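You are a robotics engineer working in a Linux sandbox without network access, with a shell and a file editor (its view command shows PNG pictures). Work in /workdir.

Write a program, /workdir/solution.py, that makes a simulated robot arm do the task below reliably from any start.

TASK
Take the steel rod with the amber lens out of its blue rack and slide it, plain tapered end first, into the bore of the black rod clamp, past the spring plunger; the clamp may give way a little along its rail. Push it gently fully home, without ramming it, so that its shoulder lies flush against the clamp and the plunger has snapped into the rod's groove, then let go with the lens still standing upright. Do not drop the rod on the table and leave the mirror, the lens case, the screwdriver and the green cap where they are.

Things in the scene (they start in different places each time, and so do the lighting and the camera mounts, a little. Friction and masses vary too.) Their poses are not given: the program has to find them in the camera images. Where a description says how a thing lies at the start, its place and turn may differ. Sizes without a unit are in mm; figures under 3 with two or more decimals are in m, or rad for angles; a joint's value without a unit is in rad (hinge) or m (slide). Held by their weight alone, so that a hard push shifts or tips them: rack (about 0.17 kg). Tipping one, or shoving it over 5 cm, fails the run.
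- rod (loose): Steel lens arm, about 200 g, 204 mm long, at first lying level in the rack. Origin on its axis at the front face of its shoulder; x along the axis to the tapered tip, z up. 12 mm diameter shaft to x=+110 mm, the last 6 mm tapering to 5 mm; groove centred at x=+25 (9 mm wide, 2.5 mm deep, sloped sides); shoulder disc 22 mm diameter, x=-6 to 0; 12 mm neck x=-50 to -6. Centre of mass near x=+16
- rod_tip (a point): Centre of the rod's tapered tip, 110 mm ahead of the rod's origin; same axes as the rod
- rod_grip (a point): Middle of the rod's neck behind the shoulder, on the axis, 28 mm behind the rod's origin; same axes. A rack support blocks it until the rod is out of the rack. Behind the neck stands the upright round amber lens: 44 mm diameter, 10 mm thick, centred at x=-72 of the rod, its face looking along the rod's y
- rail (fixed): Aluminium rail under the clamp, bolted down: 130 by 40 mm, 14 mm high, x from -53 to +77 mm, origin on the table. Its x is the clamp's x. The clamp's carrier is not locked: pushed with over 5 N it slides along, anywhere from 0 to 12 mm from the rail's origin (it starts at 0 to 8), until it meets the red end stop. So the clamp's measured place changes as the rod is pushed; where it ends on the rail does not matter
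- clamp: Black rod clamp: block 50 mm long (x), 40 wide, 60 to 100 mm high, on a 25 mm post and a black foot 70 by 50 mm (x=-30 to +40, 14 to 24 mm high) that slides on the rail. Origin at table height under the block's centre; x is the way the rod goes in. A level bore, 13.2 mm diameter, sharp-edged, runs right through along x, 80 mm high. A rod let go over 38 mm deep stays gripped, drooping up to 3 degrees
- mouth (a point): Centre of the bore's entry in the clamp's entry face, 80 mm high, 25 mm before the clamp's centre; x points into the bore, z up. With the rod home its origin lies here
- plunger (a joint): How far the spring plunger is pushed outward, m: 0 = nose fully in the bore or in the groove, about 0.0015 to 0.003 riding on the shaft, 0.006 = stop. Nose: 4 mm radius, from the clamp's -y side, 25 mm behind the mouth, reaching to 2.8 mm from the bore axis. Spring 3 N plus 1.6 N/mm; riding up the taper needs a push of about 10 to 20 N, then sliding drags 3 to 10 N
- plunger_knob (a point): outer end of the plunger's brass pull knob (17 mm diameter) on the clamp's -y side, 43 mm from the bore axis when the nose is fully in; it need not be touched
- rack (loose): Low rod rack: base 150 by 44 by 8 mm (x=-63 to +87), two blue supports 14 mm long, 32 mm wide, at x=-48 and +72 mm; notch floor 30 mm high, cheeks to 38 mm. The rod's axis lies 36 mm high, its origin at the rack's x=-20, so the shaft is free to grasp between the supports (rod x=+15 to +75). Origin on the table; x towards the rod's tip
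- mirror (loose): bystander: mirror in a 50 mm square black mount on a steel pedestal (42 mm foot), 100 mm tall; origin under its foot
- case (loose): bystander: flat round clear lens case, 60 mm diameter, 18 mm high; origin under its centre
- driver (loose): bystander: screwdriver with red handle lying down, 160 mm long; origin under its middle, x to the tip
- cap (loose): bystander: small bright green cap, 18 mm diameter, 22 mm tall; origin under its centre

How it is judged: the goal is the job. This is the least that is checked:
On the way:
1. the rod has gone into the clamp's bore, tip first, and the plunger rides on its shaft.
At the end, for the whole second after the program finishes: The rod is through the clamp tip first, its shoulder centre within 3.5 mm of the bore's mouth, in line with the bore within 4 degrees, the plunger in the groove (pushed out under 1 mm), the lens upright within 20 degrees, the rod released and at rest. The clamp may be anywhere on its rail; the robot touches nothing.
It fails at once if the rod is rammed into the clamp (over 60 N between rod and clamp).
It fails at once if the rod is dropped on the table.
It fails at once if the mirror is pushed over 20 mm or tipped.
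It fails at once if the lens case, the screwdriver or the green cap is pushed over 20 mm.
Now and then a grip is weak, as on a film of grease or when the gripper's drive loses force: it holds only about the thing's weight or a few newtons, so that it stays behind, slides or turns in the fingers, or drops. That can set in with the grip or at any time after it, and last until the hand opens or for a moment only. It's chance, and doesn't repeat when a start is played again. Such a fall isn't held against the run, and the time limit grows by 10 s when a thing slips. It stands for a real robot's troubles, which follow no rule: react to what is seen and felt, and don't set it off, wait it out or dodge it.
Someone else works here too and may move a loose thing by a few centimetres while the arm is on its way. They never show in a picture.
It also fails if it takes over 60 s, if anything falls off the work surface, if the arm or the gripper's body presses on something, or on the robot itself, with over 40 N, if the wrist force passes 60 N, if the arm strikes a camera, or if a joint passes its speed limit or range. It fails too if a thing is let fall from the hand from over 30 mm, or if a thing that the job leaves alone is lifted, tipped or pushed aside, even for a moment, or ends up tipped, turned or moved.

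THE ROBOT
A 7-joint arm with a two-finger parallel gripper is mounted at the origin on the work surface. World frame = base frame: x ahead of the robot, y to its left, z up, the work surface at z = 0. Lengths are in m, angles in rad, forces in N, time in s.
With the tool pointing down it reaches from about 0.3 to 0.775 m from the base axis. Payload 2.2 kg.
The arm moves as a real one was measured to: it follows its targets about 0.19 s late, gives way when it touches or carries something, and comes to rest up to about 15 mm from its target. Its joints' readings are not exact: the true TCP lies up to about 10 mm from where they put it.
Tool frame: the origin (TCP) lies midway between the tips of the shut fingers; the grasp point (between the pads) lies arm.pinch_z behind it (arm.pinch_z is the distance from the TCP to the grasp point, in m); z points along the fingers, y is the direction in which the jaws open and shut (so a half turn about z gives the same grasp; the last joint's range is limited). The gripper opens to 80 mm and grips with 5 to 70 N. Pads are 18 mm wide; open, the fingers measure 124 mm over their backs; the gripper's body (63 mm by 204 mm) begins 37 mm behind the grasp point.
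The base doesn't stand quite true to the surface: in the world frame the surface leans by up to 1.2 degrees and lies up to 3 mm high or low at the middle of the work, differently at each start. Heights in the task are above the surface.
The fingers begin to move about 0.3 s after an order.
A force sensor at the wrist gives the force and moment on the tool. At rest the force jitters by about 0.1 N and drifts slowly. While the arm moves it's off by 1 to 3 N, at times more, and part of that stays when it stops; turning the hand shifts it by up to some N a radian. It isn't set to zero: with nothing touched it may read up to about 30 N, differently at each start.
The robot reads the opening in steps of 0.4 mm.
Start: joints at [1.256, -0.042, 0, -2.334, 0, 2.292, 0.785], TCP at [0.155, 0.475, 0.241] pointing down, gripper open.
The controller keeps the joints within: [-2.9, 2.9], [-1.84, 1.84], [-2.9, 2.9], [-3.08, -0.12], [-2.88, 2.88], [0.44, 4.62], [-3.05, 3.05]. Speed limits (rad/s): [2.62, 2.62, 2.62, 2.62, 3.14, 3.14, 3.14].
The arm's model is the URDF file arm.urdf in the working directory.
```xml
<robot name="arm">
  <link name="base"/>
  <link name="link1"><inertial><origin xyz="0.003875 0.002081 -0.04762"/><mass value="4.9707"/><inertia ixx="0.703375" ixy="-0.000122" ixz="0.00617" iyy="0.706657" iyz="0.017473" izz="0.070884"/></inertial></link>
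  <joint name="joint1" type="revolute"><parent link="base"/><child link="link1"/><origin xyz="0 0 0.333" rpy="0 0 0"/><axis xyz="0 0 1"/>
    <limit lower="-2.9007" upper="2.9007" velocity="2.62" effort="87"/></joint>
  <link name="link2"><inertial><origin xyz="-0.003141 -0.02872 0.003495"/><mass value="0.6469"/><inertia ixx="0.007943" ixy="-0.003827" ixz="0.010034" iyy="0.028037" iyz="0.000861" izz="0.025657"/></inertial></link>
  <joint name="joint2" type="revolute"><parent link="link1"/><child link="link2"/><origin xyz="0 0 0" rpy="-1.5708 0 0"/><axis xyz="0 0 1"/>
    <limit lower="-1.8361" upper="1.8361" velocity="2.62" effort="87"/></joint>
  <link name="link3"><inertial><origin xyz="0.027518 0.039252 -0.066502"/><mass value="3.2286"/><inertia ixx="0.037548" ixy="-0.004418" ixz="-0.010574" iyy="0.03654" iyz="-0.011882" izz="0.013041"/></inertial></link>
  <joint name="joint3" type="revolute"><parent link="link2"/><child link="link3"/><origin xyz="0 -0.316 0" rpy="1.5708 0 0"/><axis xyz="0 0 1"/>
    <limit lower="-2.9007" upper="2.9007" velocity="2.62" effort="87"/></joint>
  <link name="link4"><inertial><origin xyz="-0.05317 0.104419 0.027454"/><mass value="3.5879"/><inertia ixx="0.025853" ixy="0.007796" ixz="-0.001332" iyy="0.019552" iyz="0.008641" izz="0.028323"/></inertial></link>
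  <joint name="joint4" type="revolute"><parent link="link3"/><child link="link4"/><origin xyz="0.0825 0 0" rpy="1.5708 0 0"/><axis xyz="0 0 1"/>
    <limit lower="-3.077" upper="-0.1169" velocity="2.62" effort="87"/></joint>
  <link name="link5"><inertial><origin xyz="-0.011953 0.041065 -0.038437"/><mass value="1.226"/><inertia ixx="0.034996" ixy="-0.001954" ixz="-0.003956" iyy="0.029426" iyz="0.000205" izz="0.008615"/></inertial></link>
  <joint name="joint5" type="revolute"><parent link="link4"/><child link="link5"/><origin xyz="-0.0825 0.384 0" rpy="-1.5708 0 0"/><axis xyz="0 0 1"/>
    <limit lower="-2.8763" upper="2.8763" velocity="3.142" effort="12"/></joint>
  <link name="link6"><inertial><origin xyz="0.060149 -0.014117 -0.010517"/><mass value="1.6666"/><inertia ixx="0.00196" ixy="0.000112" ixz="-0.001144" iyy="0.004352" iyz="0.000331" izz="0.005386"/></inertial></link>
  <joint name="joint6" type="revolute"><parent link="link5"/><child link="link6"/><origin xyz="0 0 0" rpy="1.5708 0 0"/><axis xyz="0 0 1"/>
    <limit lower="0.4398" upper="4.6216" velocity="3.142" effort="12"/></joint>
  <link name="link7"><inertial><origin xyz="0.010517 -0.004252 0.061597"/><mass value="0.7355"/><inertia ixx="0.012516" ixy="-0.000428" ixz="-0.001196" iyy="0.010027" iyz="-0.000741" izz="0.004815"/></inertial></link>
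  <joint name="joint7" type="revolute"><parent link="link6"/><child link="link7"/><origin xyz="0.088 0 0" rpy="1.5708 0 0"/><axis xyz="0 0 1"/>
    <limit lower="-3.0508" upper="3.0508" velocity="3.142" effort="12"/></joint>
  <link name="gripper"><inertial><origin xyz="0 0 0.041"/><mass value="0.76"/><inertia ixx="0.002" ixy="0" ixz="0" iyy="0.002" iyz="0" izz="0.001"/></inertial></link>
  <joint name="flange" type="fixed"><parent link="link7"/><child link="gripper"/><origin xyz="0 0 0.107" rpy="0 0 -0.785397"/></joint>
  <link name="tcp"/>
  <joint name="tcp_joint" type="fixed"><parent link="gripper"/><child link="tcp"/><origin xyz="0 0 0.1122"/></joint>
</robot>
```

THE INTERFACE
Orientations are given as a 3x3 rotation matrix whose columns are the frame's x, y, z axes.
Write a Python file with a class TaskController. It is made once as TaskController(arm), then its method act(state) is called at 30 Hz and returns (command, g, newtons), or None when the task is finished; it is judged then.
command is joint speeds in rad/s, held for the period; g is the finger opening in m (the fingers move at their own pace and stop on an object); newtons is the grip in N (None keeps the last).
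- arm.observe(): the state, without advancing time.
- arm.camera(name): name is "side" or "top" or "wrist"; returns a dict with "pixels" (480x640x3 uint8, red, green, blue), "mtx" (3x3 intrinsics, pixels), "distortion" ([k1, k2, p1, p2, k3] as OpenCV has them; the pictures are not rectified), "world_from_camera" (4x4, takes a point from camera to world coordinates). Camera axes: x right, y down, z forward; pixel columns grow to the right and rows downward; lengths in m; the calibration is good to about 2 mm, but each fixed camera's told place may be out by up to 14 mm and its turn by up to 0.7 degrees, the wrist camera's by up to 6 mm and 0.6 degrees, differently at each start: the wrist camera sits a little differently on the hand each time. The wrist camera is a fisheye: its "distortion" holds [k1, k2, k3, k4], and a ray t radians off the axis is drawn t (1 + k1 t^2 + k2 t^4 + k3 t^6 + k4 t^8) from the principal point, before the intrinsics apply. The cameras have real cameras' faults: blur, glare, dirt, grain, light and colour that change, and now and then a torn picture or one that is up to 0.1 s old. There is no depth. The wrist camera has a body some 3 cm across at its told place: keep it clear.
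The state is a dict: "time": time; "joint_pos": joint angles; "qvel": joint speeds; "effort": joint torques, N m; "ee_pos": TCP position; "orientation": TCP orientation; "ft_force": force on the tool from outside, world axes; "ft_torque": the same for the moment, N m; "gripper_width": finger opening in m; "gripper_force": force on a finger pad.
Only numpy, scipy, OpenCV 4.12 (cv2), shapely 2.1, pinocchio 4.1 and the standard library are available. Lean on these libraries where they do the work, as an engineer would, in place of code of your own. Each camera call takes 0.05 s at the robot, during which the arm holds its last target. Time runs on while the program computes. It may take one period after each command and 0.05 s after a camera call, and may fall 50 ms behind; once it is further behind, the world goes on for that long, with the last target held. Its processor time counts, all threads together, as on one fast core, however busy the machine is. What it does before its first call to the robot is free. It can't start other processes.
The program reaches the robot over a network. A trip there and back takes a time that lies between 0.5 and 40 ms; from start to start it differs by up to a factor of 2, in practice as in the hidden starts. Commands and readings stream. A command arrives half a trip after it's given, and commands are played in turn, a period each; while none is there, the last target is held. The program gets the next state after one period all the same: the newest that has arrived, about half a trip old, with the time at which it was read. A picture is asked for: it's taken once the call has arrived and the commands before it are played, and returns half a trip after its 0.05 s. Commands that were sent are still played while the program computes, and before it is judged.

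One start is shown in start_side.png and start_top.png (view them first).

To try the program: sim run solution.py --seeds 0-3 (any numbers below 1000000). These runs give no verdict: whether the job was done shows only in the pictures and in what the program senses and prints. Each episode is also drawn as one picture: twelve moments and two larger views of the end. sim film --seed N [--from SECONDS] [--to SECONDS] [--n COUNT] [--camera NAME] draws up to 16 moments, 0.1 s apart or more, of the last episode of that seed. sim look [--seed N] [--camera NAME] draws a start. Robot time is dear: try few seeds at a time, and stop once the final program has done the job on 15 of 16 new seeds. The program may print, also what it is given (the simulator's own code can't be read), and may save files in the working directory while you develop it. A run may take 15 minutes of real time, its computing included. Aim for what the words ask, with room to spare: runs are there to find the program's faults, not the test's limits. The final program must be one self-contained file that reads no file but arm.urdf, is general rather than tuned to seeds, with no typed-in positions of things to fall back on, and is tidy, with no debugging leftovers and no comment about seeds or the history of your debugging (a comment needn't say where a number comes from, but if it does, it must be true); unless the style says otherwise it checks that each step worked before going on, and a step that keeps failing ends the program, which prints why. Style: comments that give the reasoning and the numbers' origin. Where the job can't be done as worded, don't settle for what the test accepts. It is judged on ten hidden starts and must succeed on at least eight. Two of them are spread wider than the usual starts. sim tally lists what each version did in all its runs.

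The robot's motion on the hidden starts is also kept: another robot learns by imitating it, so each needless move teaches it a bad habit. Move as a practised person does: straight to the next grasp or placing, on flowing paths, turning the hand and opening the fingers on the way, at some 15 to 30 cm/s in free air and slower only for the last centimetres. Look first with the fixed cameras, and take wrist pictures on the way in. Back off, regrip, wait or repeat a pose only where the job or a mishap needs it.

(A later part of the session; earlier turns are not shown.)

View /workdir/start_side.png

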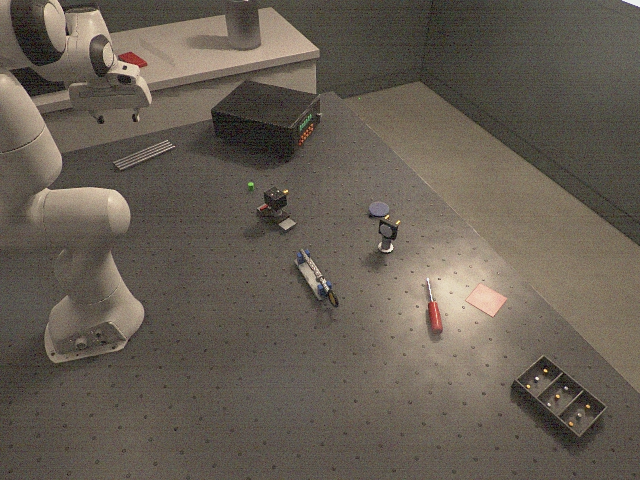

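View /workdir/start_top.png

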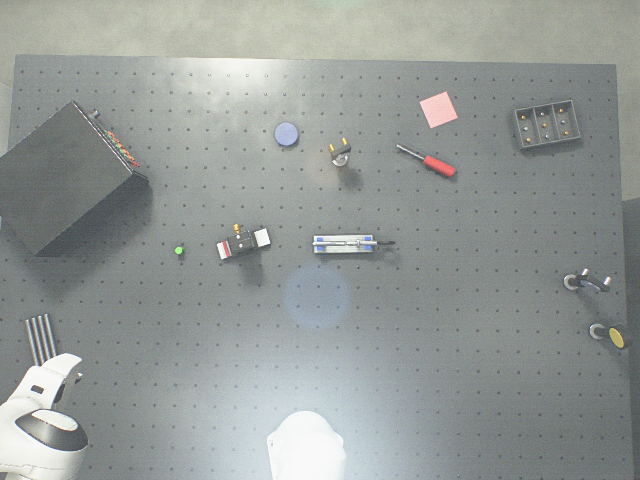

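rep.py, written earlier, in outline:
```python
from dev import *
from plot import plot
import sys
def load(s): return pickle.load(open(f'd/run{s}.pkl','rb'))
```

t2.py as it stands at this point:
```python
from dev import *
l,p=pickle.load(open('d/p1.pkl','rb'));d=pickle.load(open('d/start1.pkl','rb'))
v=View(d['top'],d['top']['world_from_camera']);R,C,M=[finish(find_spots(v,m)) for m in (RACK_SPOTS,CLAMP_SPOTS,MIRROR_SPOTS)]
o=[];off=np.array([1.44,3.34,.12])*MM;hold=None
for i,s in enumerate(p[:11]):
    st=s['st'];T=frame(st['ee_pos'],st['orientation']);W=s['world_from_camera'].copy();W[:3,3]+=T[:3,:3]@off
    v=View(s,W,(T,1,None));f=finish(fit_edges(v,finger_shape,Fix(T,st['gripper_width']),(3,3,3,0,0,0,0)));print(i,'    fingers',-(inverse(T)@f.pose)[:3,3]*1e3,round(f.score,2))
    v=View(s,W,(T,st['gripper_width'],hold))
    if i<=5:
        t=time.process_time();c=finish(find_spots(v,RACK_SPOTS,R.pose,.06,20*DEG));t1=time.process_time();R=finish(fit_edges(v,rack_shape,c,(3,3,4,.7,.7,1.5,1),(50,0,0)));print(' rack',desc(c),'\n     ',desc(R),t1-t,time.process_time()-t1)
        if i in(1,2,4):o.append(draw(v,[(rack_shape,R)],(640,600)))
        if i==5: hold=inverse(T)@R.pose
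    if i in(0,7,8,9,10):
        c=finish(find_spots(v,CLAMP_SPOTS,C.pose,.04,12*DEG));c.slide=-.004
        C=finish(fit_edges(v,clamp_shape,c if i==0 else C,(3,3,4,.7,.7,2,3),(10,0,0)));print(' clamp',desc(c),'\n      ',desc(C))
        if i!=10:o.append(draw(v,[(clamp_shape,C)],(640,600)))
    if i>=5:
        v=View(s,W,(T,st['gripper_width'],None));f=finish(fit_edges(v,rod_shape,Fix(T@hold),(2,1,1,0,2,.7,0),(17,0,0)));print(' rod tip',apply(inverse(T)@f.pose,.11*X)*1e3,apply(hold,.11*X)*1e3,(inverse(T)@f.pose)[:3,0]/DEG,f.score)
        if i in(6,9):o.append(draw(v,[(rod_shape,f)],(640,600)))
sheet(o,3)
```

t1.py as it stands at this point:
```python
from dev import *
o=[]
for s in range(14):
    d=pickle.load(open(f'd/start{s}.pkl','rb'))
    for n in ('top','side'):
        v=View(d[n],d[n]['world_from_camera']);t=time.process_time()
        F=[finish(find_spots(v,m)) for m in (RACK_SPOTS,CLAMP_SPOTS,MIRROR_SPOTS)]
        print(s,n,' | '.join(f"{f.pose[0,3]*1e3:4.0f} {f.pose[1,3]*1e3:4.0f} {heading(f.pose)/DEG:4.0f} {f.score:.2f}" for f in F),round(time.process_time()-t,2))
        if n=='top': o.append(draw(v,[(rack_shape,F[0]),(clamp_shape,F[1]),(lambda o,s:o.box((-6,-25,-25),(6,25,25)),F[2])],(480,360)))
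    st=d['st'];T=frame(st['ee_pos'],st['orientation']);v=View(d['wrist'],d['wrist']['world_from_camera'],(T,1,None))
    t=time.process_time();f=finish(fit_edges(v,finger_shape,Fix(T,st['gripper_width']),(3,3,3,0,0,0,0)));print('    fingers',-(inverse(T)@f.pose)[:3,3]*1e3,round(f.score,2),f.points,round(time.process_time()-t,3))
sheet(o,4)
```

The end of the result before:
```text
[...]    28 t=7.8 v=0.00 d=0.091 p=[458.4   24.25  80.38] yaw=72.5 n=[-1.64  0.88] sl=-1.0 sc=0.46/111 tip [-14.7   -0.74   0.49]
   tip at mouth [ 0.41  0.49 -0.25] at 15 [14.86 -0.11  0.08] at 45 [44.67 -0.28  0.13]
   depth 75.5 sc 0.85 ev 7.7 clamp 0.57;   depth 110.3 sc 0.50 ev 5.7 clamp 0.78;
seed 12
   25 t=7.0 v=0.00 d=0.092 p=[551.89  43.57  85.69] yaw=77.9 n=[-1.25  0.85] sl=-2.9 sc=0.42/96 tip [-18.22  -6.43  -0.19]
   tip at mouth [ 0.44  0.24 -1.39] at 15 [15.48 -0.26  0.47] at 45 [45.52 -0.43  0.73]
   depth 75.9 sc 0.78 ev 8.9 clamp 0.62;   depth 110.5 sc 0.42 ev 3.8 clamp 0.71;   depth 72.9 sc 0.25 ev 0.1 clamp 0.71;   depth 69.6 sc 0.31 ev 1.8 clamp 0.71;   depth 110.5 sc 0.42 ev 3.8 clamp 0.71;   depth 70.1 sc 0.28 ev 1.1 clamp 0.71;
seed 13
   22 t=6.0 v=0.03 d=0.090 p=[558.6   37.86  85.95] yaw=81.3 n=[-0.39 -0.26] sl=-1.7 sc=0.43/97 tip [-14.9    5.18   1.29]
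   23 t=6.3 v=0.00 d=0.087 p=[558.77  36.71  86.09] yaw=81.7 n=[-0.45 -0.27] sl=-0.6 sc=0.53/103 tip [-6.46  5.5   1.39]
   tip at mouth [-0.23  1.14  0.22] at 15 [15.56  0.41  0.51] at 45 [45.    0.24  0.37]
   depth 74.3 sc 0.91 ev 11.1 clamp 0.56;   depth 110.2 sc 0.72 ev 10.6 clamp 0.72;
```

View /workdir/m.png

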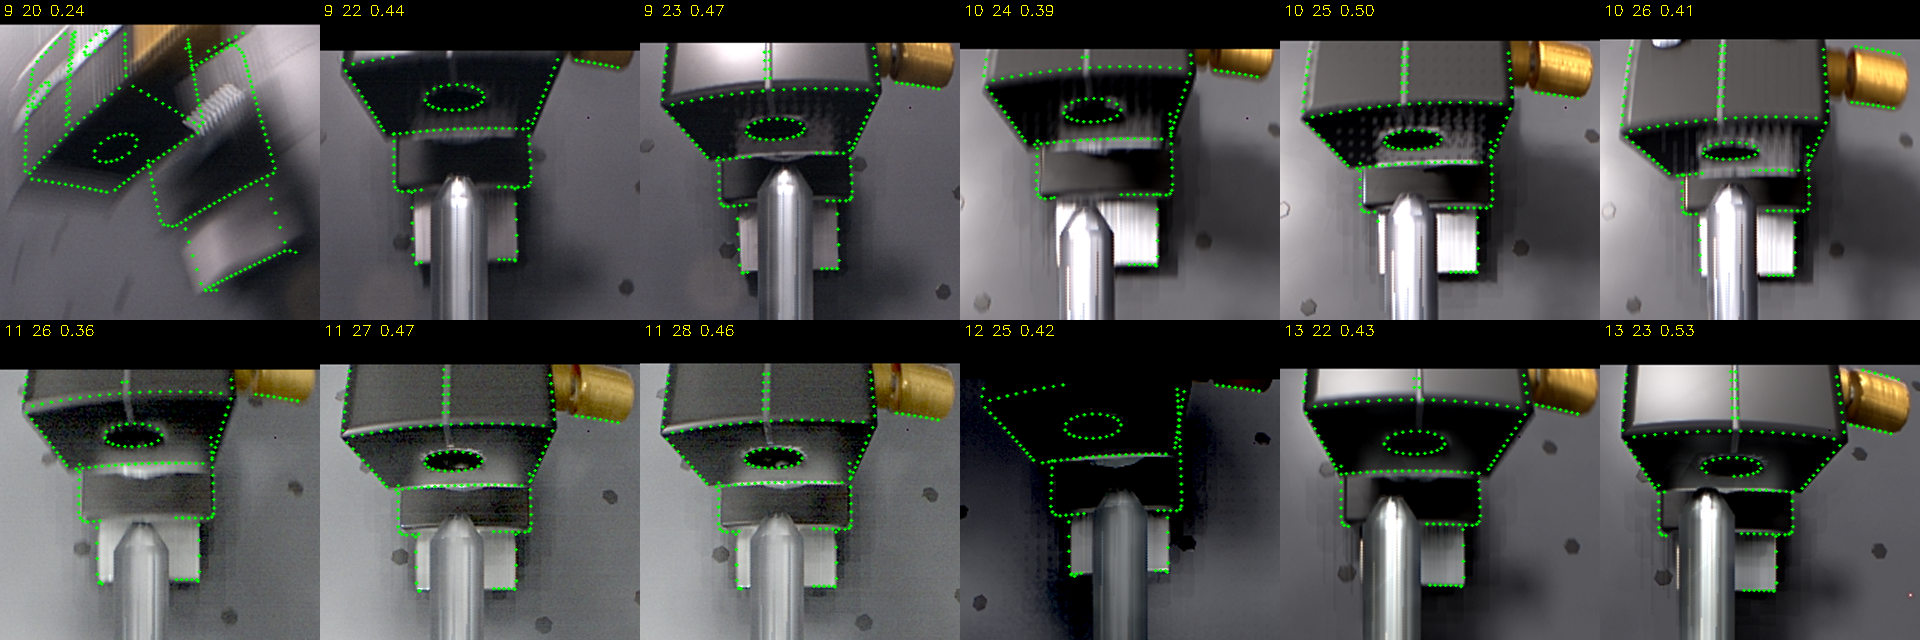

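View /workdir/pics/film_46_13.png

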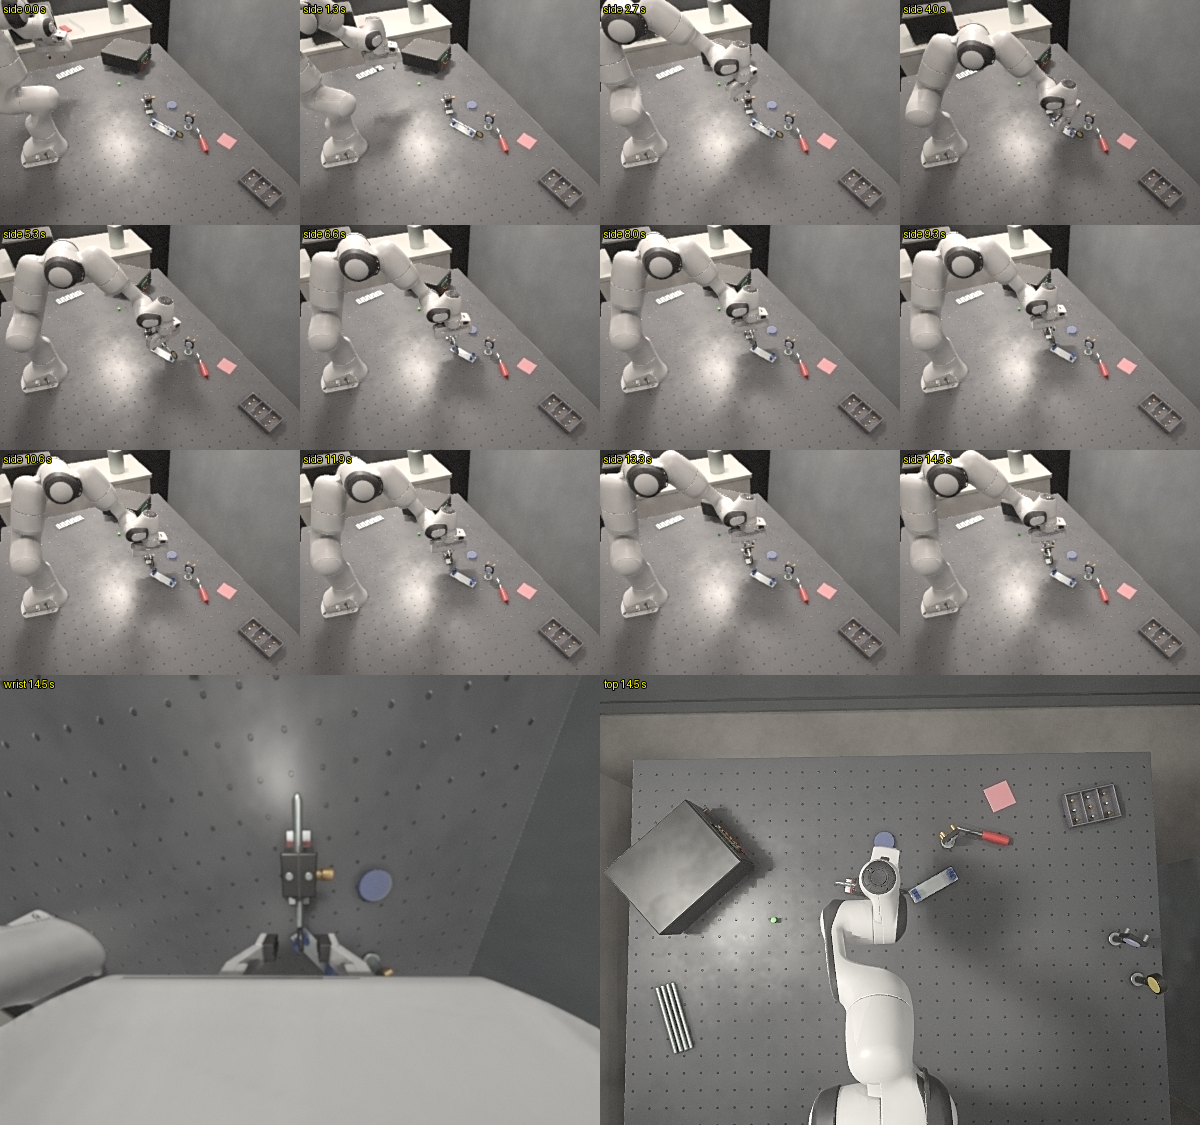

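```bash
cd /workdir; for s in $(seq 100 159); do sim look --seed $s --camera top; done | awk '{print $2}' > looks.txt; cat > t8.py <<'E'
from rep import *
c=pickle.load(open('d/start1.pkl','rb'))['top'];o=[];R=[]
for k,fn in enumerate(open('looks.txt').read().split()):
    v=View(dict(c,pixels=cv2.imread(fn)[...,::-1].copy()),c['world_from_camera'])
    F=[finish(find_spots(v,m)) for m in (RACK_SPOTS,CLAMP_SPOTS,MIRROR_SPOTS)]
    fl=finish(find_spots(v,RACK_SPOTS,F[0].pose@frame(.064*X,turn(np.pi*Z)),.01,4*DEG))
    E=[finish(fit_edges(v,rack_shape,f,(2,2,0,0,0,3,0),(25,0,0))).score for f in (F[0],fl)]
    S=Scene();S.rack,S.clamp,S.mirror=F
    class A: pinch_z=.0088
    T=TaskController(A);T.scene=S;r=T.free_roll(S.rod,SHAFT_GRIP);g=T.grasp_pose(S.rod,SHAFT_GRIP,r)
    T.pose=g;S.holding=inverse(g)@S.rod@frame(rotation=turn(r*X));P=T.way_to_bore(S.clamp.pose@frame(-.113*X,turn(r*X))@inverse(S.holding))
    print(100+k,' | '.join(f"{f.pose[0,3]*1e3:4.0f} {f.pose[1,3]*1e3:4.0f} {heading(f.pose)/DEG:4.0f} {f.score:.2f}" for f in F),f'flip {F[0].score-fl.score:.2f} {E[0]-E[1]:.2f} roll {r/DEG:.0f} room {S.hand_clearance(g)*1e3:.0f} carry {P.length:.2f} top {P.points[:,2].max():.3f}')
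    R.append(min(f.score for f in F));im=draw(v,[(rack_shape,F[0]),(clamp_shape,F[1]),(lambda o,s:o.box((-6,-25,-25),(6,25,25)),F[2])],(480,360));cv2.putText(im,str(100+k),(3,15),0,.5,(0,0,255));o.append(im)
sheet([o[i] for i in np.argsort(R)[:12]],4)
E
python t8.py
```

View /workdir/m.png

```text
100  477 -138   81 0.93 |  619   37   72 0.92 |  751 -106 -171 0.97 flip 0.12 -0.00 roll 0 room 115 carry 0.18 top 0.076
101  684  -97  117 0.96 |  555  111   92 0.92 |  748   21 -152 0.92 flip 0.11 -0.02 roll -18 room 16 carry 0.21 top 0.076
102  640  -47  119 0.91 |  426   50   85 0.91 |  738  -82 -128 0.90 flip 0.08 0.04 roll 0 room 31 carry 0.30 top 0.076
103  443 -242  104 0.95 |  453   -7  110 0.87 |  681  -90 -172 0.96 flip 0.11 -0.01 roll 0 room 121 carry 0.19 top 0.076
104  611 -230   87 0.91 |  592  114   77 0.87 |  735 -161 -179 0.91 flip 0.06 0.02 roll -5 room 17 carry 0.28 top 0.076
105  532 -180  106 0.92 |  557  118   91 0.85 |  685   19 -145 0.86 flip 0.13 0.02 roll 0 room 124 carry 0.23 top 0.076
106  394 -263   95 0.90 |  636  162   91 0.80 |  719  -84  168 0.87 flip 0.14 -0.01 roll 0 room 236 carry 0.45 top 0.076
107  375 -261   67 0.94 |  657   84  100 0.87 |  692   -3 -113 0.95 flip 0.11 -0.02 roll 0 room 285 carry 0.44 top 0.076
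108  465 -324   65 0.90 |  519  199   88 0.89 |  732 -177 -167 0.88 flip 0.13 -0.01 roll 0 room 193 carry 0.46 top 0.076
109  478 -271   82 0.88 |  492   49   82 0.90 |  687   16 -115 0.94 flip 0.10 0.03 roll 0 room 214 carry 0.25 top 0.076
110  462 -355   72 0.76 |  499   92   93 0.91 |  686   94 -145 0.94 flip 0.15 0.02 roll 0 room 341 carry 0.38 top 0.076
111  527 -243   53 0.89 |  469  146   98 0.85 |  654   63 -122 0.89 flip 0.09 0.02 roll 0 room 214 carry 0.33 top 0.076
112  543 -223   57 0.90 |  528   79   72 0.90 |  700  -67 -118 0.87 flip 0.02 -0.01 roll 0 room 101 carry 0.25 top 0.076
113  651 -195   67 0.94 |  606  131   97 0.88 |  791 -180 -156 0.94 flip 0.18 -0.03 roll 0 room 21 carry 0.26 top 0.076
114  496 -301   99 0.90 |  419  147  102 0.87 |  680   47 -134 0.86 flip 0.12 -0.04 roll 0 room 281 carry 0.38 top 0.076
115  479 -267   78 0.89 |  489   24  101 0.89 |  689  -63 -123 0.90 flip 0.11 -0.01 roll 0 room 179 carry 0.23 top 0.076
116  567 -185   91 0.77 |  575  194  110 0.83 |  723 -130  179 0.90 flip 0.11 -0.01 roll 0 room 47 carry 0.32 top 0.076
117  590 -255   85 0.91 |  424  172   86 0.86 |  659   63 -122 0.94 flip 0.12 0.00 roll 0 room 202 carry 0.41 top 0.076
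118  464  -81   86 0.86 |  608  193   80 0.90 |  694 -128 -163 0.91 flip 0.14 -0.04 roll 0 room 115 carry 0.25 top 0.076
119  486 -171   79 0.92 |  553  169   80 0.91 |  683   62 -157 0.95 flip 0.15 -0.01 roll 0 room 189 carry 0.28 top 0.076
120  589 -269   92 0.93 |  472   27   97 0.92 |  702 -129 -154 0.91 flip 0.10 -0.01 roll 0 room 64 carry 0.26 top 0.076
121  498 -238   53 0.91 |  594   -3   98 0.84 |  743 -179 -123 0.78 flip 0.14 -0.02 roll 0 room 136 carry 0.22 top 0.076
122  511 -210  100 0.92 |  512  115   81 0.86 |  689  -67 -170 0.88 flip 0.09 0.03 roll 0 room 97 carry 0.26 top 0.076
123  624 -125  104 0.75 |  576  140   82 0.89 |  700   48 -133 0.80 flip 0.08 0.01 roll 0 room 78 carry 0.21 top 0.076
124  637 -272  106 0.90 |  582  202  102 0.83 |  746  -89 -158 0.93 flip 0.10 0.03 roll 0 room 86 carry 0.41 top 0.076
125  590 -154   98 0.87 |  539  159   80 0.85 |  730 -160  169 0.83 flip 0.12 0.00 roll 0 room 29 carry 0.26 top 0.076
126  467 -297   87 0.94 |  606  235  112 0.92 |  689  -81 -169 0.90 flip 0.13 0.02 roll 0 room 185 carry 0.66 top 0.176
127  527 -122  101 0.88 |  401  107  107 0.80 |  706 -111  173 0.84 flip 0.11 -0.00 roll 0 room 67 carry 0.20 top 0.076
128  451 -191   89 0.93 |  443   21   85 0.90 |  734  106 -158 0.92 flip 0.17 0.02 roll 0 room 106 carry 0.15 top 0.076
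129  480 -299   97 0.93 |  588  143  106 0.83 |  731 -128 -149 0.89 flip 0.12 -0.01 roll 0 room 182 carry 0.41 top 0.076
130  430 -336   89 0.91 |  534  129   88 0.83 |  697 -162 -172 0.94 flip 0.12 -0.01 roll 0 room 188 carry 0.41 top 0.076
131  609 -127  113 0.95 |  400  212   78 0.86 |  743   40  172 0.95 flip 0.15 0.01 roll 0 room 76 carry 0.38 top 0.076
132  532 -246  112 0.93 |  497  177  111 0.76 |  667   91 -172 0.87 flip 0.10 0.01 roll 0 room 234 carry 0.36 top 0.076
133  471 -250  101 0.87 |  498   78   99 0.83 |  682  110 -161 0.93 flip 0.12 -0.04 roll 0 room 218 carry 0.27 top 0.076
134  451 -211   82 0.92 |  483  120  103 0.87 |  728   29 -173 0.93 flip 0.10 0.03 roll 0 room 221 carry 0.27 top 0.076
135  563 -241  110 0.92 |  410   67  108 0.90 |  646   50  180 0.95 flip 0.14 0.01 roll 0 room 181 carry 0.28 top 0.076
136  544 -137   81 0.95 |  457   86   87 0.88 |  693   46 -134 0.93 flip 0.13 0.03 roll 0 room 127 carry 0.20 top 0.076
137  476  -86   91 0.92 |  532  175   99 0.90 |  684 -121 -139 0.90 flip 0.15 0.01 roll 0 room 83 carry 0.22 top 0.076
138  533 -112   63 0.92 |  475  118  110 0.89 |  735   41 -178 0.91 flip 0.13 -0.01 roll 0 room 134 carry 0.17 top 0.076
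139  573 -269   95 0.88 |  563  197   77 0.87 |  669  135 -140 0.87 flip 0.12 0.03 roll 0 room 287 carry 0.40 top 0.076
140  649 -130   91 0.93 |  574  133   80 0.87 |  749   79  171 0.92 flip 0.16 0.01 roll 0 room 104 carry 0.23 top 0.076
141  642 -233  108 0.92 |  458   70   80 0.92 |  695 -131  176 0.96 flip 0.13 -0.01 roll -25 room 13 carry 0.33 top 0.077
142  643 -223   78 0.90 |  406  193  108 0.83 |  733 -107 -174 0.94 flip 0.12 -0.03 roll 0 room 39 carry 0.42 top 0.076
143  589 -283   83 0.91 |  567   86  101 0.80 |  694 -106 -108 0.92 flip 0.11 0.02 roll 0 room 87 carry 0.30 top 0.076
144  575 -251   97 0.89 |  532  -37   77 0.85 |  696 -102 -156 0.87 flip 0.11 -0.03 roll 0 room 68 carry 0.18 top 0.076
145  611 -161  111 0.87 |  415   20   83 0.76 |  664   35 -140 0.90 flip 0.09 0.02 roll 0 room 90 carry 0.29 top 0.076
146  555 -279   68 0.93 |  600   27   87 0.76 |  717  -97 -170 0.91 flip 0.15 -0.01 roll 0 room 118 carry 0.24 top 0.076
147  581 -294   64 0.86 |  589  250   96 0.83 |  703  -94 -107 0.94 flip 0.16 0.03 roll 0 room 117 carry 0.48 top 0.076
148  667 -193   80 0.75 |  418   86   97 0.85 |  757 -134 -146 0.90 flip 0.11 -0.01 roll -25 room 18 carry 0.35 top 0.077
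149  564 -324   84 0.83 |  444  129  103 0.83 |  723 -119 -149 0.91 flip 0.12 0.03 roll 0 room 150 carry 0.40 top 0.076
150  622 -269   98 0.88 |  559  142   86 0.76 |  710  115 -132 0.81 flip 0.14 -0.02 roll 0 room 269 carry 0.35 top 0.076
151  579 -309  106 0.83 |  506   12   97 0.84 |  699   78 -139 0.83 flip 0.12 -0.03 roll 0 room 221 carry 0.26 top 0.076
152  570  -89   70 0.92 |  491   43   94 0.93 |  741   60 -145 0.89 flip 0.17 0.01 roll 0 room 53 carry 0.16 top 0.076
153  531 -332  117 0.89 |  504    9  105 0.88 |  670  110 -127 0.89 flip 0.12 -0.01 roll 0 room 231 carry 0.28 top 0.076
154  477 -220  114 0.94 |  468  196   82 0.75 |  745 -116 -112 0.91 flip 0.11 0.01 roll 0 room 162 carry 0.35 top 0.076
155  515 -337   92 0.94 |  471   60   98 0.92 |  697  -17 -156 0.91 flip 0.13 -0.00 roll 0 room 249 carry 0.33 top 0.076
156  465 -207   56 0.88 |  511   29   73 0.83 |  723   51 -153 0.86 flip 0.16 0.03 roll 0 room 136 carry 0.18 top 0.076
157  623 -164  125 0.92 |  519  103   83 0.92 |  736   34 -128 0.91 flip 0.10 -0.01 roll 0 room 106 carry 0.24 top 0.076
158  682 -104   90 0.88 |  609   93   96 0.83 |  756   22 -178 0.91 flip 0.13 -0.00 roll 0 room 43 carry 0.16 top 0.076
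159  497 -126   85 0.95 |  495  204   87 0.80 |  668   35 -154 0.90 flip 0.15 0.00 roll 0 room 117 carry 0.26 top 0.076
```

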